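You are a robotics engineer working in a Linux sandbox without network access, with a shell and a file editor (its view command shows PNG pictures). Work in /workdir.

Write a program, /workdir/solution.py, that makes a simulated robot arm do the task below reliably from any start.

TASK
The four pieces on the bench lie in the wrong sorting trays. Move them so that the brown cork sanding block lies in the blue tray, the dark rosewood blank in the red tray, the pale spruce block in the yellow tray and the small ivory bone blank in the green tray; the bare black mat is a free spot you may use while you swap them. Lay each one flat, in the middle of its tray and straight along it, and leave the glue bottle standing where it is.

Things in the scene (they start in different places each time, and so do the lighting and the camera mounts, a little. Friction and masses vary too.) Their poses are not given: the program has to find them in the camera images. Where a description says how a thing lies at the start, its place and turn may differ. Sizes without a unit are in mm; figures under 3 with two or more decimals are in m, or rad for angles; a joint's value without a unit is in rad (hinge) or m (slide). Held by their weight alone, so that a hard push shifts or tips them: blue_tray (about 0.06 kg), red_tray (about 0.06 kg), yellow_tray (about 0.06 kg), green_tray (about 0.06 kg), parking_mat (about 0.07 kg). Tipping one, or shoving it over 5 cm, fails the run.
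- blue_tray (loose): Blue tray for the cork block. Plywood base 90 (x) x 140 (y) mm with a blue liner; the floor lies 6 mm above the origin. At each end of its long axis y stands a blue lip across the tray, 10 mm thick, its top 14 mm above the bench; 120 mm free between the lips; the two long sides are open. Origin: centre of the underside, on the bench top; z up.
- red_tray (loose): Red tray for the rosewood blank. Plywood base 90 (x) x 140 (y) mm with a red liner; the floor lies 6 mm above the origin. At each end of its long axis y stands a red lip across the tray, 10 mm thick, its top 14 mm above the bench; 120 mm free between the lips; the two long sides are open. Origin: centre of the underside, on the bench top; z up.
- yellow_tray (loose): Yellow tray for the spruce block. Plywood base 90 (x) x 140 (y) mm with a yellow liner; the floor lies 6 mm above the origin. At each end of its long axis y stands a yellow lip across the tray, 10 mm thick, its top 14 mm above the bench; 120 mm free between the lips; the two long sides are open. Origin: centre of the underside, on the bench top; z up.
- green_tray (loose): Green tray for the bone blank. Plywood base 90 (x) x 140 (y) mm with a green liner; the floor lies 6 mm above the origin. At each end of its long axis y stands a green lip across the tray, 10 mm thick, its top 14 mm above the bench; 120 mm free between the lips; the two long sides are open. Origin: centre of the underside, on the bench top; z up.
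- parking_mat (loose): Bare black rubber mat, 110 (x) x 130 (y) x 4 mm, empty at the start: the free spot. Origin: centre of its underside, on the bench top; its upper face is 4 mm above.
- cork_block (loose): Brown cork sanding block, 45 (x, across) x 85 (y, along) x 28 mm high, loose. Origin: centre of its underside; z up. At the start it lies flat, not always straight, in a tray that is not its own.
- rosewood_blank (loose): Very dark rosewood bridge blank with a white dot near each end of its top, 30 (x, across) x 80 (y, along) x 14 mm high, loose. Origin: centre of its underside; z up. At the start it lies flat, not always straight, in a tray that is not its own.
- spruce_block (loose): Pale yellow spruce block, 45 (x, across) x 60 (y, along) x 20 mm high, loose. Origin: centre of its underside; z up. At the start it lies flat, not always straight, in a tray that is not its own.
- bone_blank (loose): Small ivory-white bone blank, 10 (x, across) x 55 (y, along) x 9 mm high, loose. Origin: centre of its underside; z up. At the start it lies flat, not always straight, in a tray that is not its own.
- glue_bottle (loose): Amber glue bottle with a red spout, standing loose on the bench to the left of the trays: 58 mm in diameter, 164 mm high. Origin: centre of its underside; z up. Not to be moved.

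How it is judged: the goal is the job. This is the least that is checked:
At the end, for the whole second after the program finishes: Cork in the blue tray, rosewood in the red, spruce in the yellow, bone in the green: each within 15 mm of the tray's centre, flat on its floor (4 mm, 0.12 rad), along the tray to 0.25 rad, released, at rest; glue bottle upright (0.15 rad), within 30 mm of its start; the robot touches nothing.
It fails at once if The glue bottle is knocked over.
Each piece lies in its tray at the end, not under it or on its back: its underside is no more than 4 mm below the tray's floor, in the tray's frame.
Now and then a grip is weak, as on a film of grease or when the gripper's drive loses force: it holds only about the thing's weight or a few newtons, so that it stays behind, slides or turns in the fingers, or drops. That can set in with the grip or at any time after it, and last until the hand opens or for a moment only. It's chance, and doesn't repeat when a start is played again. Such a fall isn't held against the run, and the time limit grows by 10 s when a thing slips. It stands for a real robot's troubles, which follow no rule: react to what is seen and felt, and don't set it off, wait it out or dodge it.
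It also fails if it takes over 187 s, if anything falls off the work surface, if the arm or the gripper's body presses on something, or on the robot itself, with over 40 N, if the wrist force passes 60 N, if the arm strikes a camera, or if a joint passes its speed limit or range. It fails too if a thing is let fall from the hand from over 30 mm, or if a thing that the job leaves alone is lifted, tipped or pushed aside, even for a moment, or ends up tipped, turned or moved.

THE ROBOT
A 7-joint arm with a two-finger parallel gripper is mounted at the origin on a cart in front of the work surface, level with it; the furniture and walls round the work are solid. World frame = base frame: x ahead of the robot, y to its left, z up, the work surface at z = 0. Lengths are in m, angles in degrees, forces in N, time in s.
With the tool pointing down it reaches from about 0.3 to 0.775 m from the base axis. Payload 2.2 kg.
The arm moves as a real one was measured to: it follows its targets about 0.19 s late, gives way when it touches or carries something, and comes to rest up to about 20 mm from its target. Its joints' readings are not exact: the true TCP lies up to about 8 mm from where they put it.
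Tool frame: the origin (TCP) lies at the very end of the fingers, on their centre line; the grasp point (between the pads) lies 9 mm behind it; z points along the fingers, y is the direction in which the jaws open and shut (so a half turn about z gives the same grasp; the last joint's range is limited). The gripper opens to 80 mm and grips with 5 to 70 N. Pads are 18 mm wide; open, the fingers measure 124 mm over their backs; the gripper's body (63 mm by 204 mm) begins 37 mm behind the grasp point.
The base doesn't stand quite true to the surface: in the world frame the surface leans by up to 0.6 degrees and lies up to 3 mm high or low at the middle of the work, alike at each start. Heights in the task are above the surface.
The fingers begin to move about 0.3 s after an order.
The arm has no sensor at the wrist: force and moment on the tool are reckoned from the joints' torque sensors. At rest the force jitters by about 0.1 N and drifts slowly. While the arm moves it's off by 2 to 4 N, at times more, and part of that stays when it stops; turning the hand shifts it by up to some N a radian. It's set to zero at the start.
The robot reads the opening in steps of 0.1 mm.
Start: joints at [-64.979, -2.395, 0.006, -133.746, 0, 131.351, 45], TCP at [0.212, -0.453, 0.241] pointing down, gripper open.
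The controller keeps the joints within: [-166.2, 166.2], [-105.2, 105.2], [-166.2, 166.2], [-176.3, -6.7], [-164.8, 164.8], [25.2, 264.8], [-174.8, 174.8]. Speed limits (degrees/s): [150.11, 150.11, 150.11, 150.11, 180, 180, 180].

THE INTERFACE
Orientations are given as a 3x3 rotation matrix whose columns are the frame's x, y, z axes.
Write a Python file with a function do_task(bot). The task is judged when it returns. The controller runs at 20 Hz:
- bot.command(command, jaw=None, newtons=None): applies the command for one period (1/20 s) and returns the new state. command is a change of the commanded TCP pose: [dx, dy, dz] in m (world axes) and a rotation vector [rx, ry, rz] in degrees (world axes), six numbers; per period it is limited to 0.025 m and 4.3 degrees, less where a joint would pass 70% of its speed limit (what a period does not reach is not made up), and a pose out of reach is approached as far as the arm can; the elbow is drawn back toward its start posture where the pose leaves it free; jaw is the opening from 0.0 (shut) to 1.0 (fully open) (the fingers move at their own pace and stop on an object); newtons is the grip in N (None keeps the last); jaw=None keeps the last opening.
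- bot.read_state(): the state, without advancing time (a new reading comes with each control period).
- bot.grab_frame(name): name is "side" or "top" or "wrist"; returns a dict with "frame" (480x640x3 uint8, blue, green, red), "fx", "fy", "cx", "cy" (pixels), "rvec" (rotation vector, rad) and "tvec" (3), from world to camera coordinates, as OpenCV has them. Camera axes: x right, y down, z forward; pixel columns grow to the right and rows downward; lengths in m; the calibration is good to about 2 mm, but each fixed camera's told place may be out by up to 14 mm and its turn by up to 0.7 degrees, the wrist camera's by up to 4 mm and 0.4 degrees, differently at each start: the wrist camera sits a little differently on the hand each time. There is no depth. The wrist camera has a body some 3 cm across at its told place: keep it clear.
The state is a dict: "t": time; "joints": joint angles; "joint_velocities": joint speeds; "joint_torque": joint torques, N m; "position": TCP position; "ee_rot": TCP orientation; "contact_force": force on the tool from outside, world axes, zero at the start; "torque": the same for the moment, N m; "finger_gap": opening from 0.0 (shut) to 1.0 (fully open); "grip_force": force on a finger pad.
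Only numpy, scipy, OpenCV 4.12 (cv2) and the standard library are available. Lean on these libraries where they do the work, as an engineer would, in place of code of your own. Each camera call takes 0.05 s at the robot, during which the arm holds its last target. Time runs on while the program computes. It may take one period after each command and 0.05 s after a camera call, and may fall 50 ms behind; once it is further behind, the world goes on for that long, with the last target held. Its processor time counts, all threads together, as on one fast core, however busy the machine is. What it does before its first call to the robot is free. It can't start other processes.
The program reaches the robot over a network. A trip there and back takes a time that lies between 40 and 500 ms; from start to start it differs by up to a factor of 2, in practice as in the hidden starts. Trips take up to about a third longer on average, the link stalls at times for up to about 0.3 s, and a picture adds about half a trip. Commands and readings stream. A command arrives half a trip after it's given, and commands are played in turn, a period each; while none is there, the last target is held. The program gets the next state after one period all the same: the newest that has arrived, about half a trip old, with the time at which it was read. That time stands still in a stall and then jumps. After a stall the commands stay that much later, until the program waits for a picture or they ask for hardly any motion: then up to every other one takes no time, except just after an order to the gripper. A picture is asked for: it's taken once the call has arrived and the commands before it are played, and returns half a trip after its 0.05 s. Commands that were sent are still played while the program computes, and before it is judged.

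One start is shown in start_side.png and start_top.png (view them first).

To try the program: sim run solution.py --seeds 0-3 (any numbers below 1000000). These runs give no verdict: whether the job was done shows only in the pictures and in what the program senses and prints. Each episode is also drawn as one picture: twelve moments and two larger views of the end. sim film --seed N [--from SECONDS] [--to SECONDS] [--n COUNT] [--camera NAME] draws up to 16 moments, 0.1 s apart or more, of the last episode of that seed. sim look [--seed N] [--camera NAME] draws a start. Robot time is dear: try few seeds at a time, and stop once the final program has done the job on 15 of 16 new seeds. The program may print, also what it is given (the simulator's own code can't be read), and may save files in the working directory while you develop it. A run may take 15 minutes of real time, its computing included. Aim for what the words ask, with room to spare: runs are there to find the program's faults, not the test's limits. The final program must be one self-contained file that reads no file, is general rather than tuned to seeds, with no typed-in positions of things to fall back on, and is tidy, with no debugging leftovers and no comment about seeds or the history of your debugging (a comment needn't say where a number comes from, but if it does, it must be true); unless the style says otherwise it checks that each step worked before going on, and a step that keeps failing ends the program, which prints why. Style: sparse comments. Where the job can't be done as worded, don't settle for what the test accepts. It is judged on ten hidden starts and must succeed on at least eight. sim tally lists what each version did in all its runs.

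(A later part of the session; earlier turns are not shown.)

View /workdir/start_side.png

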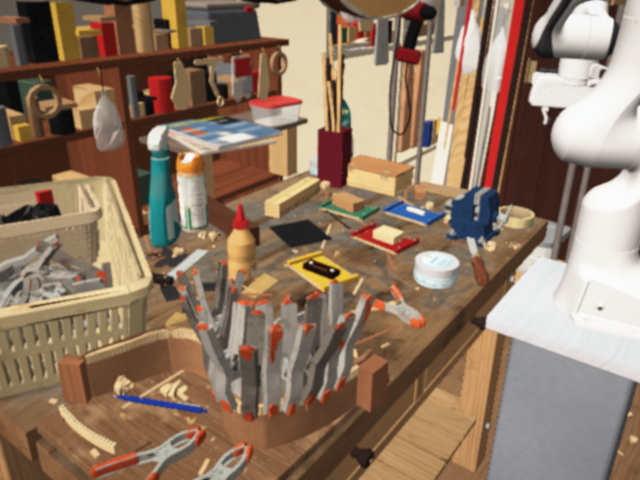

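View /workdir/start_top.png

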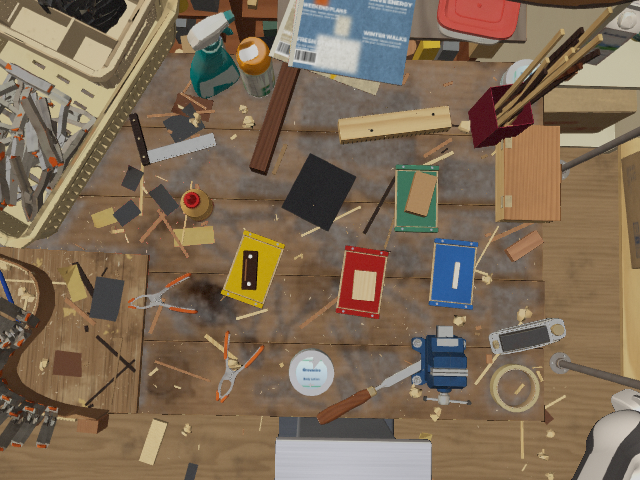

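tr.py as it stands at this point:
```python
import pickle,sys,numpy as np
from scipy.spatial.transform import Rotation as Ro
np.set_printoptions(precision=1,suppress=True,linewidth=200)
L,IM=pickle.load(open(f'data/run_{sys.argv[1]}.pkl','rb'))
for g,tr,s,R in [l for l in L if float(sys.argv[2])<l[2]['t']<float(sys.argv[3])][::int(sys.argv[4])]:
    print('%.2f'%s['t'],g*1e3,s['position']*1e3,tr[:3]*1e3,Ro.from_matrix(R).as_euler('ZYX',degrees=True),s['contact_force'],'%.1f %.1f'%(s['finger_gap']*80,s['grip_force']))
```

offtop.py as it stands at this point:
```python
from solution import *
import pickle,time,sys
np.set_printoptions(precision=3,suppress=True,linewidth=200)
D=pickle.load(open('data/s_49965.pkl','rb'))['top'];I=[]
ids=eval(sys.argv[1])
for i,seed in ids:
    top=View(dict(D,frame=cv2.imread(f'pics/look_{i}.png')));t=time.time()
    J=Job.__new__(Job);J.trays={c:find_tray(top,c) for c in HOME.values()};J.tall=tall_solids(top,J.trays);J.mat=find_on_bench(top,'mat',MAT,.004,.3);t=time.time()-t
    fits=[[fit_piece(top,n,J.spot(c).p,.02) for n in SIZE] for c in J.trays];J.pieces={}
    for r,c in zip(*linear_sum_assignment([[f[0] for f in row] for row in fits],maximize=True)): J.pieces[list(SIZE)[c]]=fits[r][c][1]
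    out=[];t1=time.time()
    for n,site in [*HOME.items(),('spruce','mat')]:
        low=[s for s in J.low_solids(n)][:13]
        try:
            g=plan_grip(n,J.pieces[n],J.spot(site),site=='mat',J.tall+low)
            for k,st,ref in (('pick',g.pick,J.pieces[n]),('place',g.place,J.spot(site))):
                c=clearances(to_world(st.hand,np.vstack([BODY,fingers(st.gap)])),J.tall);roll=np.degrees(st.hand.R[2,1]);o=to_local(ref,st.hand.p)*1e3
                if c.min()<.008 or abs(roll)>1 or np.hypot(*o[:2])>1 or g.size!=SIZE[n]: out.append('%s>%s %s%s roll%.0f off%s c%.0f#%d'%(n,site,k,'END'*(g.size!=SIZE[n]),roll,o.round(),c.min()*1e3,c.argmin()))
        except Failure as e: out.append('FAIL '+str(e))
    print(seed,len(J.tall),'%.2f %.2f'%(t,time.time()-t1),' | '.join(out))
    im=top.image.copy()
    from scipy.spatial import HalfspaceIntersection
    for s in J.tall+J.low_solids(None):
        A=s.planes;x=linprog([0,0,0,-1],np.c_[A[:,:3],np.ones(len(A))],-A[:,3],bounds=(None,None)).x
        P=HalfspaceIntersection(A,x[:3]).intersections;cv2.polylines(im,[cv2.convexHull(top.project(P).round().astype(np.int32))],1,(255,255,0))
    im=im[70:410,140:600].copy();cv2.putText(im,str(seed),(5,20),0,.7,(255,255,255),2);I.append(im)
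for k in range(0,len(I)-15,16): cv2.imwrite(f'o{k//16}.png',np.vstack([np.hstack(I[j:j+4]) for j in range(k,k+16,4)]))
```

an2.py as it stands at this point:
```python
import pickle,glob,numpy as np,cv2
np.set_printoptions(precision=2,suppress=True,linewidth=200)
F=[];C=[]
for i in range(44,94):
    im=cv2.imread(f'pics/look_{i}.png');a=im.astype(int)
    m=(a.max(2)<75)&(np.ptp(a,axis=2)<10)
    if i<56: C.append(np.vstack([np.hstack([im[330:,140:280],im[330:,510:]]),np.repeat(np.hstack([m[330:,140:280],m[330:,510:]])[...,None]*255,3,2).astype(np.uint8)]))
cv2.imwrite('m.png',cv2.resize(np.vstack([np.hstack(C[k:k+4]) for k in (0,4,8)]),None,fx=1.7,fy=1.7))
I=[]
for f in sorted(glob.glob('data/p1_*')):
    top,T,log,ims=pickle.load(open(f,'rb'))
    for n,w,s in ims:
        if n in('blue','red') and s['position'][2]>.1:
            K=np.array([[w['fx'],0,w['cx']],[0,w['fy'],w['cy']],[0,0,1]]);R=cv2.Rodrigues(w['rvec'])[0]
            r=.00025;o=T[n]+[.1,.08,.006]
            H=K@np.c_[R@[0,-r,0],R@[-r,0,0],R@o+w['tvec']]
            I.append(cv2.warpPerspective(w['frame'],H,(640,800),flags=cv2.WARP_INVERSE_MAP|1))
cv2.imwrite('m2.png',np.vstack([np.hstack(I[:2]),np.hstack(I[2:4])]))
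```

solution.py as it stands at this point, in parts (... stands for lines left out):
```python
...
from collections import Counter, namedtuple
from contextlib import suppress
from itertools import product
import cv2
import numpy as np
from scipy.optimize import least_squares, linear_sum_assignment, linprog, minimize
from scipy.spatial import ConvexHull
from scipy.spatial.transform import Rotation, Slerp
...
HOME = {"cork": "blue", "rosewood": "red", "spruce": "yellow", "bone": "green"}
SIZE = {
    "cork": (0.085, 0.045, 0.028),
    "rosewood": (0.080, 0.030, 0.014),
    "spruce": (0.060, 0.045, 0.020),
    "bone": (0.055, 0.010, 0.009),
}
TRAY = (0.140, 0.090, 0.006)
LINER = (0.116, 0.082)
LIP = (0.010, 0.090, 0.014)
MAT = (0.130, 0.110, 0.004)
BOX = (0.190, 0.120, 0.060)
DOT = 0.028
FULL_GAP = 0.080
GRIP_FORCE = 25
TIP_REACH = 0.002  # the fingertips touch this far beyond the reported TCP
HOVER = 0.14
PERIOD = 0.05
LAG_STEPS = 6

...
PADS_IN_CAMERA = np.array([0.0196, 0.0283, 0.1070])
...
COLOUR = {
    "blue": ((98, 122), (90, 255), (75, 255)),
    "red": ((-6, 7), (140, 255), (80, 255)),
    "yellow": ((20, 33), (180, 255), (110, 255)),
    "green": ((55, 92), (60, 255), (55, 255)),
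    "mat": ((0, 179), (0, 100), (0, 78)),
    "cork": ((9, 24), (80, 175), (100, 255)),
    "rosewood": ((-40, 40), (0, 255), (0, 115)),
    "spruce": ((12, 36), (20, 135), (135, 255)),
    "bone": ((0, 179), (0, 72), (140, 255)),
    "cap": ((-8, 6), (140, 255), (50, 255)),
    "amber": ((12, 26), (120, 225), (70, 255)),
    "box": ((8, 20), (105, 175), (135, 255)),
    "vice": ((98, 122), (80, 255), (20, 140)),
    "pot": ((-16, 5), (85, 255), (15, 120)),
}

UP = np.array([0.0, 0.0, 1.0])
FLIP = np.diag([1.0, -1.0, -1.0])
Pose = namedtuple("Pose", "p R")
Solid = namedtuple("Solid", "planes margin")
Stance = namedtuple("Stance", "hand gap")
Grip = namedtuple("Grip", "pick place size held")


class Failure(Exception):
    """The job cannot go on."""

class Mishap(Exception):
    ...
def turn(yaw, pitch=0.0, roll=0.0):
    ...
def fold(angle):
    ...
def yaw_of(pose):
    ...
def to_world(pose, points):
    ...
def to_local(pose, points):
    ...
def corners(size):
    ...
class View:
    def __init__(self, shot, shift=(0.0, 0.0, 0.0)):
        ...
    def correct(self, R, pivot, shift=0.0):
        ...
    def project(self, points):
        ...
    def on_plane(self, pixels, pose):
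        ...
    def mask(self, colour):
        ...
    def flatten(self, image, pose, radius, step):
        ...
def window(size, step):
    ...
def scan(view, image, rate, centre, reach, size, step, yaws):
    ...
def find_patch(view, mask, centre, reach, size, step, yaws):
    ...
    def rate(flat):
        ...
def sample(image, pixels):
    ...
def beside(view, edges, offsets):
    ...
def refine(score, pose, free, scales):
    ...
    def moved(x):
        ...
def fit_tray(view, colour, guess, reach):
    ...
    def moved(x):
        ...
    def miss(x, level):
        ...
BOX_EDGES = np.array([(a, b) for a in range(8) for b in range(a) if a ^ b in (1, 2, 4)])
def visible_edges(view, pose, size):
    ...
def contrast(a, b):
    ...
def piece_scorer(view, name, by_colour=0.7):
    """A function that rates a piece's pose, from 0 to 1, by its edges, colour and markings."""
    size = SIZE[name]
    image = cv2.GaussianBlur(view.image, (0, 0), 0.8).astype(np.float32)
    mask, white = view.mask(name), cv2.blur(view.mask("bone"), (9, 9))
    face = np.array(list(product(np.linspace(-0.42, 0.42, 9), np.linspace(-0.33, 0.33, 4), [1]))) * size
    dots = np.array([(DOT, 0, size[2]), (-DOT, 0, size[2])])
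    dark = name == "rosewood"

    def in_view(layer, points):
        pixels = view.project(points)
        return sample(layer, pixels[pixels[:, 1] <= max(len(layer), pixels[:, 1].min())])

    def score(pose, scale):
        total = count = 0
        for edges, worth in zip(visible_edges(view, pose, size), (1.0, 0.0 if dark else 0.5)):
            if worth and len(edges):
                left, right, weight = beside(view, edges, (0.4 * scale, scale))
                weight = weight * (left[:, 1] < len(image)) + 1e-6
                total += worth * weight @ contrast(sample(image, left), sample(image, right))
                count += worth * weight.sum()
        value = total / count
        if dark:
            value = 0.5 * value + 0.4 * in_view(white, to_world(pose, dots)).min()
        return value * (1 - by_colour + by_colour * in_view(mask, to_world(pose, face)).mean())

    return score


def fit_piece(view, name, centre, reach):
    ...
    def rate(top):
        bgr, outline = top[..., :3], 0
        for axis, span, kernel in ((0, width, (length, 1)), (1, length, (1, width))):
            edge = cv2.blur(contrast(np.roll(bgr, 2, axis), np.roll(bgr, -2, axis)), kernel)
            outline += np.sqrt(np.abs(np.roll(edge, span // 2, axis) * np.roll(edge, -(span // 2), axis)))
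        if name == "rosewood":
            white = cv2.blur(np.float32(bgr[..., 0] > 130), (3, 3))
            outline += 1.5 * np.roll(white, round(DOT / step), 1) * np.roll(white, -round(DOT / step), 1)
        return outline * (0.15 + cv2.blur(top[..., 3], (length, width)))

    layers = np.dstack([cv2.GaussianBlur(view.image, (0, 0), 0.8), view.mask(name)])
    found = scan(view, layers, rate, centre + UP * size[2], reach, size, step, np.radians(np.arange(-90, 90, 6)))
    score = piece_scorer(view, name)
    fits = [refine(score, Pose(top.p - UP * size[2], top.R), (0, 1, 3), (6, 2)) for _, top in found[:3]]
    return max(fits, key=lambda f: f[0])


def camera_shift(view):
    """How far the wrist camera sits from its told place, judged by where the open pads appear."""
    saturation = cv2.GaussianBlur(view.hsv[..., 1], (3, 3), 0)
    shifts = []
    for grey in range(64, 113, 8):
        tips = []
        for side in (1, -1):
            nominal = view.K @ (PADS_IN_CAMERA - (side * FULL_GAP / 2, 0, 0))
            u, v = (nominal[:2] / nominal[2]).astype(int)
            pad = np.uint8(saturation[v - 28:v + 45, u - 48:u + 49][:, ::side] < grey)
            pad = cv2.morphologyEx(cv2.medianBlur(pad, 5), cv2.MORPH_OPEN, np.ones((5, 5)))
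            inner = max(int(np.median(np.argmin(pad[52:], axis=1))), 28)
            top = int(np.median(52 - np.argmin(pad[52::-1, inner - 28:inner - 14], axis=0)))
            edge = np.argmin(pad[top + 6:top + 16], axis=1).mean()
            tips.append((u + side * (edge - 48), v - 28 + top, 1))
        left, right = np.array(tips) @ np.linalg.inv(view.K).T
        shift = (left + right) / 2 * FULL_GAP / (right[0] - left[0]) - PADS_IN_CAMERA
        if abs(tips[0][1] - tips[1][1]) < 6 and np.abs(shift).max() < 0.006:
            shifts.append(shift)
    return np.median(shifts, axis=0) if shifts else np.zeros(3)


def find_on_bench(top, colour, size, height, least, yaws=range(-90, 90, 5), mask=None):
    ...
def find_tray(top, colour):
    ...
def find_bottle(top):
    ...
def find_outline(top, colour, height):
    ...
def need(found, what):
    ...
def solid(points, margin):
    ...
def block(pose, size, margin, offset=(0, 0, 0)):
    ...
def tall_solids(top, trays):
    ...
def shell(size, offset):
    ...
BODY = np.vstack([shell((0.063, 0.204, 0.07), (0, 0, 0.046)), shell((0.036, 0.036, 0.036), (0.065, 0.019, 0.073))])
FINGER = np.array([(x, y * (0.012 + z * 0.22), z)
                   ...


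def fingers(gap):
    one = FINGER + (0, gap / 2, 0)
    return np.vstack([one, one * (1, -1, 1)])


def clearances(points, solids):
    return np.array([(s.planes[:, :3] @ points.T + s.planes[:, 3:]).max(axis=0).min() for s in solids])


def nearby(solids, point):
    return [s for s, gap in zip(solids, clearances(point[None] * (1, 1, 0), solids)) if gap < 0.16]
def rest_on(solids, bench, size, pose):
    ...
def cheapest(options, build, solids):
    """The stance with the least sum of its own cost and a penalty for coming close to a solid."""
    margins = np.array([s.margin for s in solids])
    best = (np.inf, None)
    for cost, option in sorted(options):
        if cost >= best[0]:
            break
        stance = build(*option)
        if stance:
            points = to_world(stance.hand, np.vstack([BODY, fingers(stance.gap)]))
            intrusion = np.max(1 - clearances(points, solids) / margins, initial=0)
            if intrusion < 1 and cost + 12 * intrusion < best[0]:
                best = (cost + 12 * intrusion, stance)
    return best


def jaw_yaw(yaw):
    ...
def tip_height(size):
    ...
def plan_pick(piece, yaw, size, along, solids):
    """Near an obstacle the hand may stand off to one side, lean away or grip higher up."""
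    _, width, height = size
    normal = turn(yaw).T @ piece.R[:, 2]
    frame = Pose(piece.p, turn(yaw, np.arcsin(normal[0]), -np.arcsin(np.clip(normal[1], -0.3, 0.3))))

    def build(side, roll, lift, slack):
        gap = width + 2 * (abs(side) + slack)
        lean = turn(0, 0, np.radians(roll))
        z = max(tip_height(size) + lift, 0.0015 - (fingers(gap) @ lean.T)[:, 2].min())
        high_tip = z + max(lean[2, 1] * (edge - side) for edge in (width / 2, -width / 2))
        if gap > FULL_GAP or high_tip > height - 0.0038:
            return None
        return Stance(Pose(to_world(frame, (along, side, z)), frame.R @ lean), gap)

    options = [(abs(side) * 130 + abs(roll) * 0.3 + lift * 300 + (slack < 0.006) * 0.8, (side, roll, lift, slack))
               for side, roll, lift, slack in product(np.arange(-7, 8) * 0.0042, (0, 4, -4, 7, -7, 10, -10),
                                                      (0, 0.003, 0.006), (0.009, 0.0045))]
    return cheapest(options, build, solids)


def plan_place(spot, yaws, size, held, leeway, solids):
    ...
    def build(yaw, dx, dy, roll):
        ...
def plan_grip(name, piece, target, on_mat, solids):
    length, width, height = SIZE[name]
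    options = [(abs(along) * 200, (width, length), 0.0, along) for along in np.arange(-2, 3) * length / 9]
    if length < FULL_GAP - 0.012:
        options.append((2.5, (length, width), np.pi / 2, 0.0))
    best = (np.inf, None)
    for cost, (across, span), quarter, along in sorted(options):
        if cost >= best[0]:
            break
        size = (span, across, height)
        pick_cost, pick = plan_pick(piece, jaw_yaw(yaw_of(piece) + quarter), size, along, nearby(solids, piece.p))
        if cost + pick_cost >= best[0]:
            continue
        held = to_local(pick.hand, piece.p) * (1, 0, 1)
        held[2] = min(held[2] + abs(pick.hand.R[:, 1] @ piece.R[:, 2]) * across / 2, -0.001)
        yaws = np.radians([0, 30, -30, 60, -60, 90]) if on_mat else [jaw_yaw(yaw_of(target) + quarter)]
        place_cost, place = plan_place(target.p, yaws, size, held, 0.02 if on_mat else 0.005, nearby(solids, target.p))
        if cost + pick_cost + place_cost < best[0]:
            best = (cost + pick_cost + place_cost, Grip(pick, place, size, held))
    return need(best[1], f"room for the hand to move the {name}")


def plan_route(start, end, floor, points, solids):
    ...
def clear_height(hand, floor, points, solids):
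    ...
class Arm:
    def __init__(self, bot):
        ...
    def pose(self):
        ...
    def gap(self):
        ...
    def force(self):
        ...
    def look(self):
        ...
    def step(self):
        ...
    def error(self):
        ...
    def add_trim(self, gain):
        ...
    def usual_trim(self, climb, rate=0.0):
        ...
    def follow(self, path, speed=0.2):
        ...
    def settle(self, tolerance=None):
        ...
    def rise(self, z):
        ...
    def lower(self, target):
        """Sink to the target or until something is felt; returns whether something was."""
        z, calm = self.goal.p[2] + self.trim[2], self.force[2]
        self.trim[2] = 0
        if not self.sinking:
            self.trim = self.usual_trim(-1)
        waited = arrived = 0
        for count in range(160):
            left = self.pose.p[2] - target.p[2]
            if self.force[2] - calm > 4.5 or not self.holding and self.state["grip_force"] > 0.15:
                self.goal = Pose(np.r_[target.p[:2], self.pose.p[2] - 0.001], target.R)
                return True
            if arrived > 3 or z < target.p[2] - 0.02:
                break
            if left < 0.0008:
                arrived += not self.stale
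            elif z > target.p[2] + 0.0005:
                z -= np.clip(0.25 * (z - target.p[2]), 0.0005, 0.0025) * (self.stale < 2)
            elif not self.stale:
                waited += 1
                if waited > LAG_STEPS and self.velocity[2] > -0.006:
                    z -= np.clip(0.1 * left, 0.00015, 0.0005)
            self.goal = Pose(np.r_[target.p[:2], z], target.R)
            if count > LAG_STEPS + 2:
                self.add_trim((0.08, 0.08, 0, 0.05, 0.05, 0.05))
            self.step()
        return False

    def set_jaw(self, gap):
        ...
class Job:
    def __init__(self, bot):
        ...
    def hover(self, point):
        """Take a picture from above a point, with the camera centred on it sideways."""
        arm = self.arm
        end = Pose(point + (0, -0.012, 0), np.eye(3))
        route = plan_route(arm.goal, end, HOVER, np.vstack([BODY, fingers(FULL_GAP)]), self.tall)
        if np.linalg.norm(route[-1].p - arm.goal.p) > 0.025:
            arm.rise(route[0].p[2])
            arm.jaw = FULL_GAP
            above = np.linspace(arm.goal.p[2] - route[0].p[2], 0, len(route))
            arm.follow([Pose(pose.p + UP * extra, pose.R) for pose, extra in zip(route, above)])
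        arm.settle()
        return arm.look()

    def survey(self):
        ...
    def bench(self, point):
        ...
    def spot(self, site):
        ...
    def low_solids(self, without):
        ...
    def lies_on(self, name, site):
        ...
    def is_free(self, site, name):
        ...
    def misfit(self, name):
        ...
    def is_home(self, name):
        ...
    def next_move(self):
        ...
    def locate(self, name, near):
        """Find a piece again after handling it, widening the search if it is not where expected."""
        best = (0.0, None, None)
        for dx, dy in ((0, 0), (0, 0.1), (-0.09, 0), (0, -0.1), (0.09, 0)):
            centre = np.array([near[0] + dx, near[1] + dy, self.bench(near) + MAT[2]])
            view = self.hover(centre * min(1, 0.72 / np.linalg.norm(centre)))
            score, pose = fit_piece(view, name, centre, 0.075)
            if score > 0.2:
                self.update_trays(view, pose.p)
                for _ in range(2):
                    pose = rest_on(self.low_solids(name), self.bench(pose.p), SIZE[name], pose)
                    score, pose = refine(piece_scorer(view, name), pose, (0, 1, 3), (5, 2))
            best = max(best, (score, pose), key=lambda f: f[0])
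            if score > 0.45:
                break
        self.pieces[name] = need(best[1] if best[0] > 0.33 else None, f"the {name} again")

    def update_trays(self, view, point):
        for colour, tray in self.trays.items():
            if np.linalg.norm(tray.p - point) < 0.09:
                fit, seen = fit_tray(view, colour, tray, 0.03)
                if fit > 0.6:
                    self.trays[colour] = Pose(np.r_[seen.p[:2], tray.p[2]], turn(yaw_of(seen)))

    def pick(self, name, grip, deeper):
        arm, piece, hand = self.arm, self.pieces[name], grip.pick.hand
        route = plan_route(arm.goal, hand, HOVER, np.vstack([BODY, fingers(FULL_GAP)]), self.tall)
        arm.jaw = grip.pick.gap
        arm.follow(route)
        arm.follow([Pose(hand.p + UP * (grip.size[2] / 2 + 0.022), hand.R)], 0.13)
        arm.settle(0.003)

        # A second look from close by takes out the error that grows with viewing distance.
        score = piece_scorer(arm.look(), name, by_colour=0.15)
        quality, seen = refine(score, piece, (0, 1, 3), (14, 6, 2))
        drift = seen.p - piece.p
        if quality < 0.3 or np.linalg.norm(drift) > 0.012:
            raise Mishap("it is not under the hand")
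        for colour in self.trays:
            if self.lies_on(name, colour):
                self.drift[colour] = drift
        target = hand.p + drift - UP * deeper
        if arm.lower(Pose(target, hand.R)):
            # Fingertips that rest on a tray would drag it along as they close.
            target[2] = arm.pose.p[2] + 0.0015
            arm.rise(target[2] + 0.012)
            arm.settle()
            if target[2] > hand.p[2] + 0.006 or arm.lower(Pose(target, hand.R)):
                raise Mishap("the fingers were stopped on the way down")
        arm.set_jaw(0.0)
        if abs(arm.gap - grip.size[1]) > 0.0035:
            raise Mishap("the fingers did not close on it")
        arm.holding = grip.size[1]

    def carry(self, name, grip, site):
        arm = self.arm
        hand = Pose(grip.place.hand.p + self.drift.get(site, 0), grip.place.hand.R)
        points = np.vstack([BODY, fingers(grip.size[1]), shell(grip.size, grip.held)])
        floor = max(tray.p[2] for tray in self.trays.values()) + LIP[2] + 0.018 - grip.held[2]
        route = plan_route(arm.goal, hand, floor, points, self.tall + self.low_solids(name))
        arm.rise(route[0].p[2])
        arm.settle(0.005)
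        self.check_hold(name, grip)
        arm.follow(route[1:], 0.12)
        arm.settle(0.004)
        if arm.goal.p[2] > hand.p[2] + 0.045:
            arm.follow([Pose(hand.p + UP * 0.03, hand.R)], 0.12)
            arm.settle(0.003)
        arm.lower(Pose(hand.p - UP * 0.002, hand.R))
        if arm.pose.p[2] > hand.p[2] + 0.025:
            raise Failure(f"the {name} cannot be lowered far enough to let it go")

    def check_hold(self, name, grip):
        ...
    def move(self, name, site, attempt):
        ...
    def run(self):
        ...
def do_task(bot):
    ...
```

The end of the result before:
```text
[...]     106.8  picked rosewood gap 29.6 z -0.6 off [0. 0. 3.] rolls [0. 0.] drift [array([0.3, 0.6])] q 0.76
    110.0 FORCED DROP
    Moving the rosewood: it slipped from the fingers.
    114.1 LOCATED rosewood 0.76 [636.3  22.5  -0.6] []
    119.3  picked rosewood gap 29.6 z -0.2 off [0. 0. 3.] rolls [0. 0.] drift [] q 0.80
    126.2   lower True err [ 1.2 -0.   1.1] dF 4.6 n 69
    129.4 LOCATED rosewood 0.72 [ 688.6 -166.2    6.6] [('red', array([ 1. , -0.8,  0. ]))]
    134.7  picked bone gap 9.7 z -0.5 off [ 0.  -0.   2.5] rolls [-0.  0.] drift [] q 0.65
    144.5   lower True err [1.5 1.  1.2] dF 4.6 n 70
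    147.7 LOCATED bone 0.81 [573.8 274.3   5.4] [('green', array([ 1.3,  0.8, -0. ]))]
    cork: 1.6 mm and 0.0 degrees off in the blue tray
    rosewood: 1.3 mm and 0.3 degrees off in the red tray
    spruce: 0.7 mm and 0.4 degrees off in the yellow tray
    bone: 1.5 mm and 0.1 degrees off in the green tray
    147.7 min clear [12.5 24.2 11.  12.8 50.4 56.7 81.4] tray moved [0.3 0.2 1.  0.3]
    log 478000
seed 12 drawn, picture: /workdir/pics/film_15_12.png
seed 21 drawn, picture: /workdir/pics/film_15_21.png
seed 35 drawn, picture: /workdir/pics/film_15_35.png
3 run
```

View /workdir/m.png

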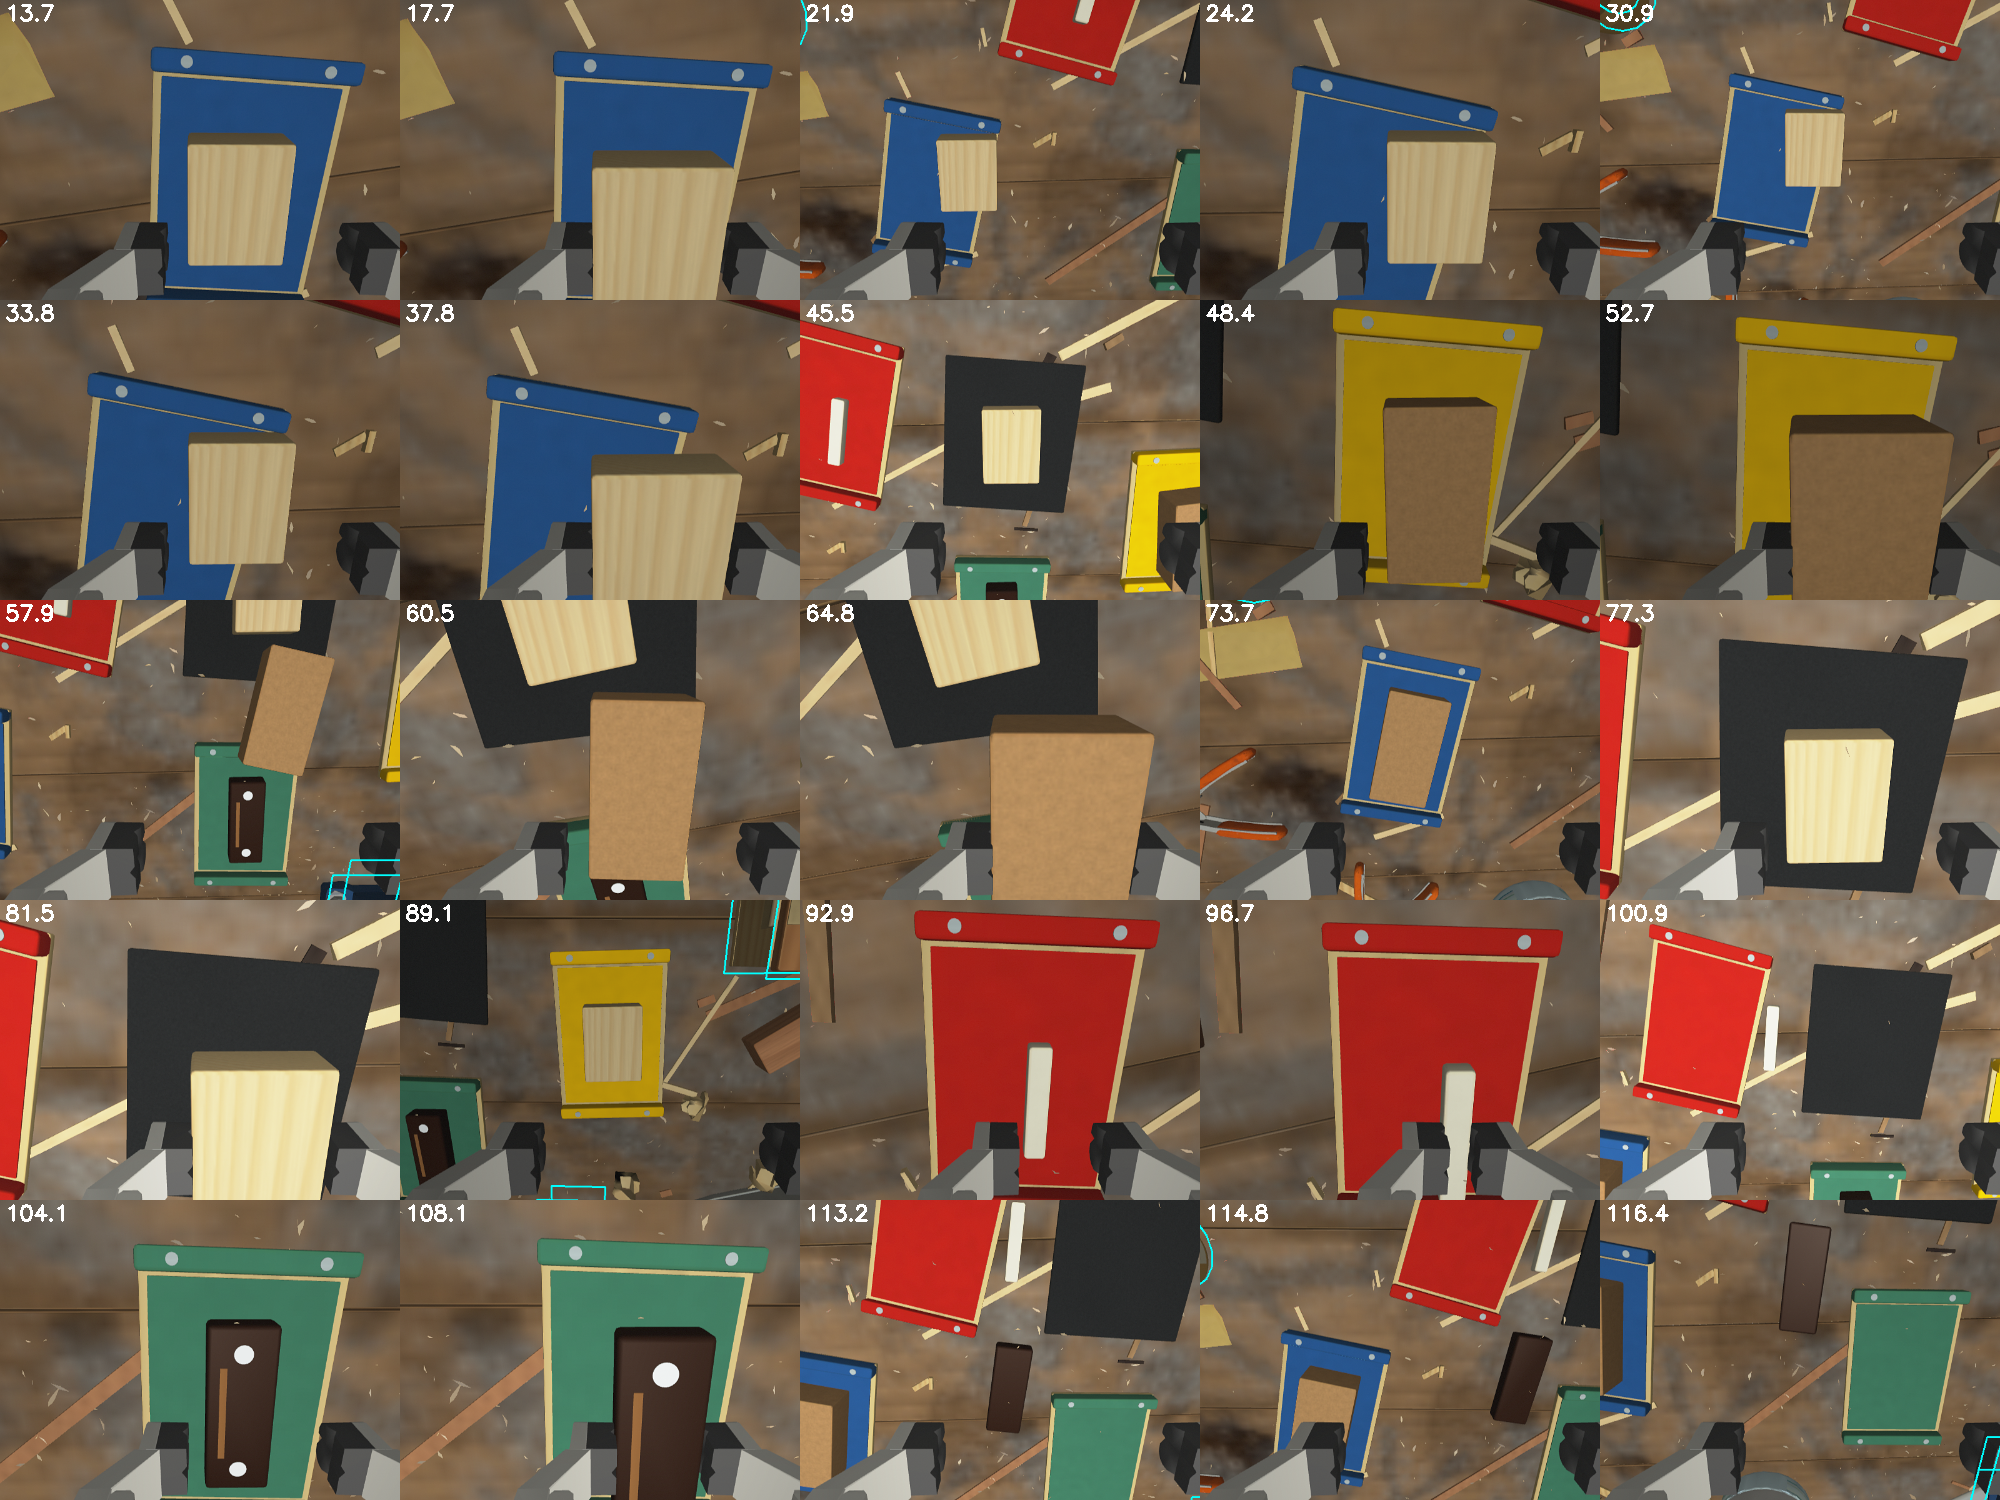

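```bash
cd /workdir; python3 - <<'E'
s=open('solution.py').read()
def rep(a,b):
    global s
    assert s.count(a)>=1,a
    s=s.replace(a,b)
rep('Stance = namedtuple("Stance", "hand gap")','Stance = namedtuple("Stance", "hand gap dragged", defaults=[np.empty((0, 3))])')
rep('''            points = to_world(stance.hand, np.vstack([BODY, fingers(stance.gap)]))
''','''            points = np.vstack([to_world(stance.hand, hand_points(stance.gap)), stance.dragged])
''')
rep("np.vstack([BODY, fingers(FULL_GAP)])","hand_points(FULL_GAP)")
rep("np.vstack([BODY, fingers(grip.size[1]), shell","np.vstack([hand_points(grip.size[1]), shell")
rep("def clearances(",'''def hand_points(gap):
    return np.vstack([BODY, fingers(gap)])


def clearances(''')
rep('''        return Stance(Pose(to_world(frame, (along, side, z)), frame.R @ lean), gap)
''','''        hand = Pose(to_world(frame, (along, side, z)), frame.R @ lean)
        return Stance(hand, gap, to_world(frame, outline + (0, side, 0))) if side else Stance(hand, gap)
''')
rep('''-0.3, 0.3))))
''','''-0.3, 0.3))))
    outline = shell(size, UP * 0.003)
''')
rep("        options.append((2.5, (length, width), np.pi / 2, 0.0))","        options += [(2.5 + abs(along) * 200, (length, width), np.pi / 2, along) for along in (0, 0.005, -0.005)]")
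rep("z -= np.clip(0.1 * left, 0.00015, 0.0005)","z -= 0.0006 if self.holding else np.clip(0.12 * left, 0.0002, 0.0005)")
rep('''        for colour in self.trays:
            if self.lies_on(name, colour):
''','''        for colour, tray in self.trays.items():
            if np.linalg.norm(piece.p - tray.p) < 0.03:
''')
rep('''        best = (0.0, None, None)
''','''        best = (0.0, None, None)
''')
rep('''            best = max(best, (score, pose), key=lambda f: f[0])
''','''            best = max(best, (score, pose, view), key=lambda f: f[0])
''')
rep('''        self.pieces[name] = need(best[1] if best[0] > 0.33 else None, f"the {name} again")
''','''        score, pose, view = best
        self.pieces[name] = need(pose if score > 0.3 else None, f"the {name} again")
        if name == "rosewood" and not shows_dots(view, pose):
            raise Failure("the rosewood lies on its back, and this program cannot turn it over")
''')
rep('''    dots = np.array([(DOT, 0, size[2]), (-DOT, 0, size[2])])
''','')
rep("to_world(pose, dots)","to_world(pose, DOTS)")
rep("DOT = 0.028\n","DOTS = np.array([(0.028, 0, 0.014), (-0.028, 0, 0.014)])\n")
rep('''            outline += 1.5 * np.roll(white, round(DOT / step), 1) * np.roll(white, -round(DOT / step), 1)''','''            outline += 1.5 * np.prod([np.roll(white, round(x / step), 1) for x in DOTS[:, 0]], axis=0)''')
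rep("def camera_shift(",'''def shows_dots(view, pose):
    value = view.hsv[..., 2].astype(np.float32)
    dots = sample(cv2.dilate(value, np.ones((13, 13))), view.project(to_world(pose, DOTS)))
    wood = sample(value, view.project(to_world(pose, DOTS * (0.4, 1, 1))))
    return (dots - wood).max() > 50


def camera_shift(''')
rep('''        arm.holding = grip.size[1]
''','''        if name == "bone" and arm.gap < SIZE[name][2]:
            print("The bone feels too narrow: it may have rolled onto its side.")
        arm.holding = grip.size[1]
''')
open('solution.py','w').write(s)
E
cat > offdrop.py <<'E'
from solution import *
import pickle,time
D=pickle.load(open('data/s_49965.pkl','rb'))['top'];rng=np.random.default_rng(0);C=Counter();T=[]
for i in range(8,28):
    top=View(dict(D,frame=cv2.imread(f'pics/look_{i}.png')))
    J=Job.__new__(Job);J.trays={c:find_tray(top,c) for c in HOME.values()};J.tall=tall_solids(top,J.trays);J.mat=find_on_bench(top,'mat',MAT,.004,.3);J.pieces={}
    for n in list(SIZE)*4:
        a,b=rng.choice(list(J.trays),2,replace=False);u=rng.random();p=J.trays[a].p*u+J.trays[b].p*(1-u)
        low=J.low_solids(n);pose=rest_on(low,0.,SIZE[n],Pose(p,turn(rng.normal()*.3)));t=time.time()
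        try: plan_grip(n,pose,J.spot(HOME[n]),False,J.tall+low);C[n,'ok']+=1
        except Failure: C[n,'no']+=1;print(i,n,pose.p.round(3),np.degrees(pose.R[:2,2]).round())
        T.append(time.time()-t)
print(C,max(T))
E
OMP_NUM_THREADS=1 python3 offdrop.py; python3 tr.py 651278 131 140 6; for s in $(seq 100 163); do sim look --seed $s --camera top; done | sed -n '1p;$p'
```

```text
Counter({('cork', 'ok'): 80, ('rosewood', 'ok'): 80, ('spruce', 'ok'): 80, ('bone', 'ok'): 80}) 0.325639009475708
131.03 [ 651.1 -142.6    9.4] [ 651.6 -142.6   13. ] [5.9 2.7 0. ] [-0.8  0.   0. ] [-1.   1.1  0.8] 44.6 25.0
131.33 [ 651.1 -142.6   18.5] [ 651.6 -142.6   13. ] [-3.3  1.7  4.5] [-0.8  0.   0. ] [-1.   1.1  0.9] 44.6 25.0
131.63 [ 651.1 -142.6   39.9] [ 653.8 -143.    17.8] [-6.   1.4  5.7] [-0.8 -0.4 -0. ] [-0.6  1.5 -1.6] 44.6 25.0
131.93 [ 651.1 -142.6   40.6] [ 656.5 -143.6   40. ] [-5.7  1.3  5.8] [-0.8 -1.  -0.2] [-1.3  1.4 -0.5] 44.6 25.0
132.42 [ 650.3 -141.    40.6] [ 653.6 -143.    41.6] [-2.   0.5  4. ] [-0.8 -0.7 -0.1] [-0.1  1.  -0.3] 44.6 25.0
132.72 [ 644.  -128.3   40.6] [ 653.6 -142.6   41.5] [-0.2  0.1  3.1] [-0.8 -0.7 -0.1] [ 0.1  0.8 -0.2] 44.6 25.0
133.03 [ 631.8 -103.9   40.6] [ 649.8 -131.7   37.6] [-0.  0.  3.] [-0.  -0.1  0.2] [-1.1  0.3 -0.1] 44.6 25.0
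133.32 [614.8 -69.8  40.6] [ 639.7 -106.9   36.6] [-0.  0.  3.] [0.9 0.2 0.5] [ 0.2 -0.4  0.1] 44.6 25.0
133.62 [594.3 -28.7  40.6] [623.5 -70.7  36.5] [-0.  0.  3.] [1.8 0.2 0.5] [ 0.8 -0.  -1. ] 44.6 25.0
133.92 [572.1  16.   40.6] [603.5 -29.6  36.4] [-0.  0.  3.] [2.8 0.4 0.5] [-1.  -1.  -0.2] 44.6 25.0
134.22 [549.8  60.7  40.6] [580.6  16.1  36.7] [-0.  0.  3.] [4.  0.5 0.4] [ 1.1 -1.4 -0. ] 44.6 25.0
134.51 [529.3 101.8  40.6] [558.   60.2  37.1] [-0.  0.  3.] [5.2 0.6 0.3] [-0.5 -0.2 -0.5] 44.6 25.0
134.82 [512.3 136.   40.6] [535.4 103.7  37.7] [-0.  0.  3.] [6.3 0.6 0.3] [ 0.1 -0.2  0.2] 44.6 25.0
135.12 [500.1 160.4  40.6] [517.8 137.2  38.1] [-0.  0.  3.] [7.2 0.7 0.2] [-0.8 -0.3  0.7] 44.6 25.0
135.43 [493.8 173.1  40.6] [505.4 160.8  38.5] [-0.  0.  3.] [7.9 0.7 0.2] [ 0.1 -0.2  0.2] 44.6 25.0
135.72 [493.  174.7  40.6] [499.1 172.6  38.7] [-0.  0.  3.] [8.3 0.7 0.2] [ 0.7  0.3 -0.5] 44.6 25.0
136.02 [493.  174.7  40.6] [498.2 174.1  38.8] [-1.1  0.1  3.8] [8.4 0.7 0.2] [ 1.2 -0.1 -0.6] 44.6 25.0
136.32 [493.  174.7  40.6] [497.6 174.2  39.1] [-4.2  0.5  6. ] [8.3 0.6 0.2] [ 1.2  0.3 -0.4] 44.6 25.0
136.62 [493.  174.7  37.2] [494.6 175.1  41.1] [4.7 1.7 0. ] [7.9 0.2 0.1] [ 2.   0.5 -0.9] 44.6 25.0
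136.93 [493.  174.7  22.2] [495.7 175.   40.5] [4.5 1.6 0. ] [ 7.9 -0.1  0.1] [ 0.8  0.4 -0.4] 44.6 25.0
137.22 [493.  174.7  13.1] [493.4 173.6  26.4] [3.5 1.7 0. ] [ 7.8 -0.1  0.2] [-0.3  1.5  1.5] 44.6 25.0
137.53 [493.  174.7  11.1] [491.9 172.7  15.5] [3.8 2.6 0. ] [7.8 0.1 0.2] [-0.2  0.2  1. ] 44.6 25.0
137.82 [493.  174.7  10.8] [492.9 173.8  14.4] [4.2 3.3 0. ] [8.  0.  0.1] [-1.  -0.1  1. ] 44.6 25.0
138.12 [493.  174.7   9.9] [493.4 174.4  14.5] [4.1 3.6 0. ] [ 8.1 -0.1  0. ] [-1.1 -0.6  0.9] 44.6 25.0
138.43 [493.  174.7   9. ] [493.5 174.5  14.1] [3.9 3.7 0. ] [ 8.1 -0.1 -0.1] [-1.2 -0.2  1.5] 44.6 25.0
138.72 [493.  174.7   8.1] [493.5 174.5  14. ] [3.7 3.8 0. ] [ 8.2 -0.1 -0.1] [-1.4 -0.2  2.1] 44.6 25.0
139.03 [493.  174.7   7.2] [493.7 174.5  13.9] [3.4 3.9 0. ] [ 8.2 -0.1 -0.1] [-1.9 -0.1  2.6] 44.6 25.0
139.32 [493.  174.7   6.3] [493.8 174.5  13.9] [3. 4. 0.] [ 8.1 -0.2 -0.1] [-1.9 -0.2  3.1] 44.6 25.0
139.62 [493.  174.7   5.4] [493.8 174.6  13.9] [2.6 4.1 0. ] [ 8.  -0.2 -0.1] [-1.8 -0.3  3.8] 44.6 25.0
139.92 [493.  174.7  10.9] [493.9 174.7  13.9] [2.6 4.1 0. ] [ 7.9 -0.2 -0. ] [-1.8 -0.2  4.2] 44.6 25.0
picture: /workdir/pics/look_94.png
picture: /workdir/pics/look_157.png
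```

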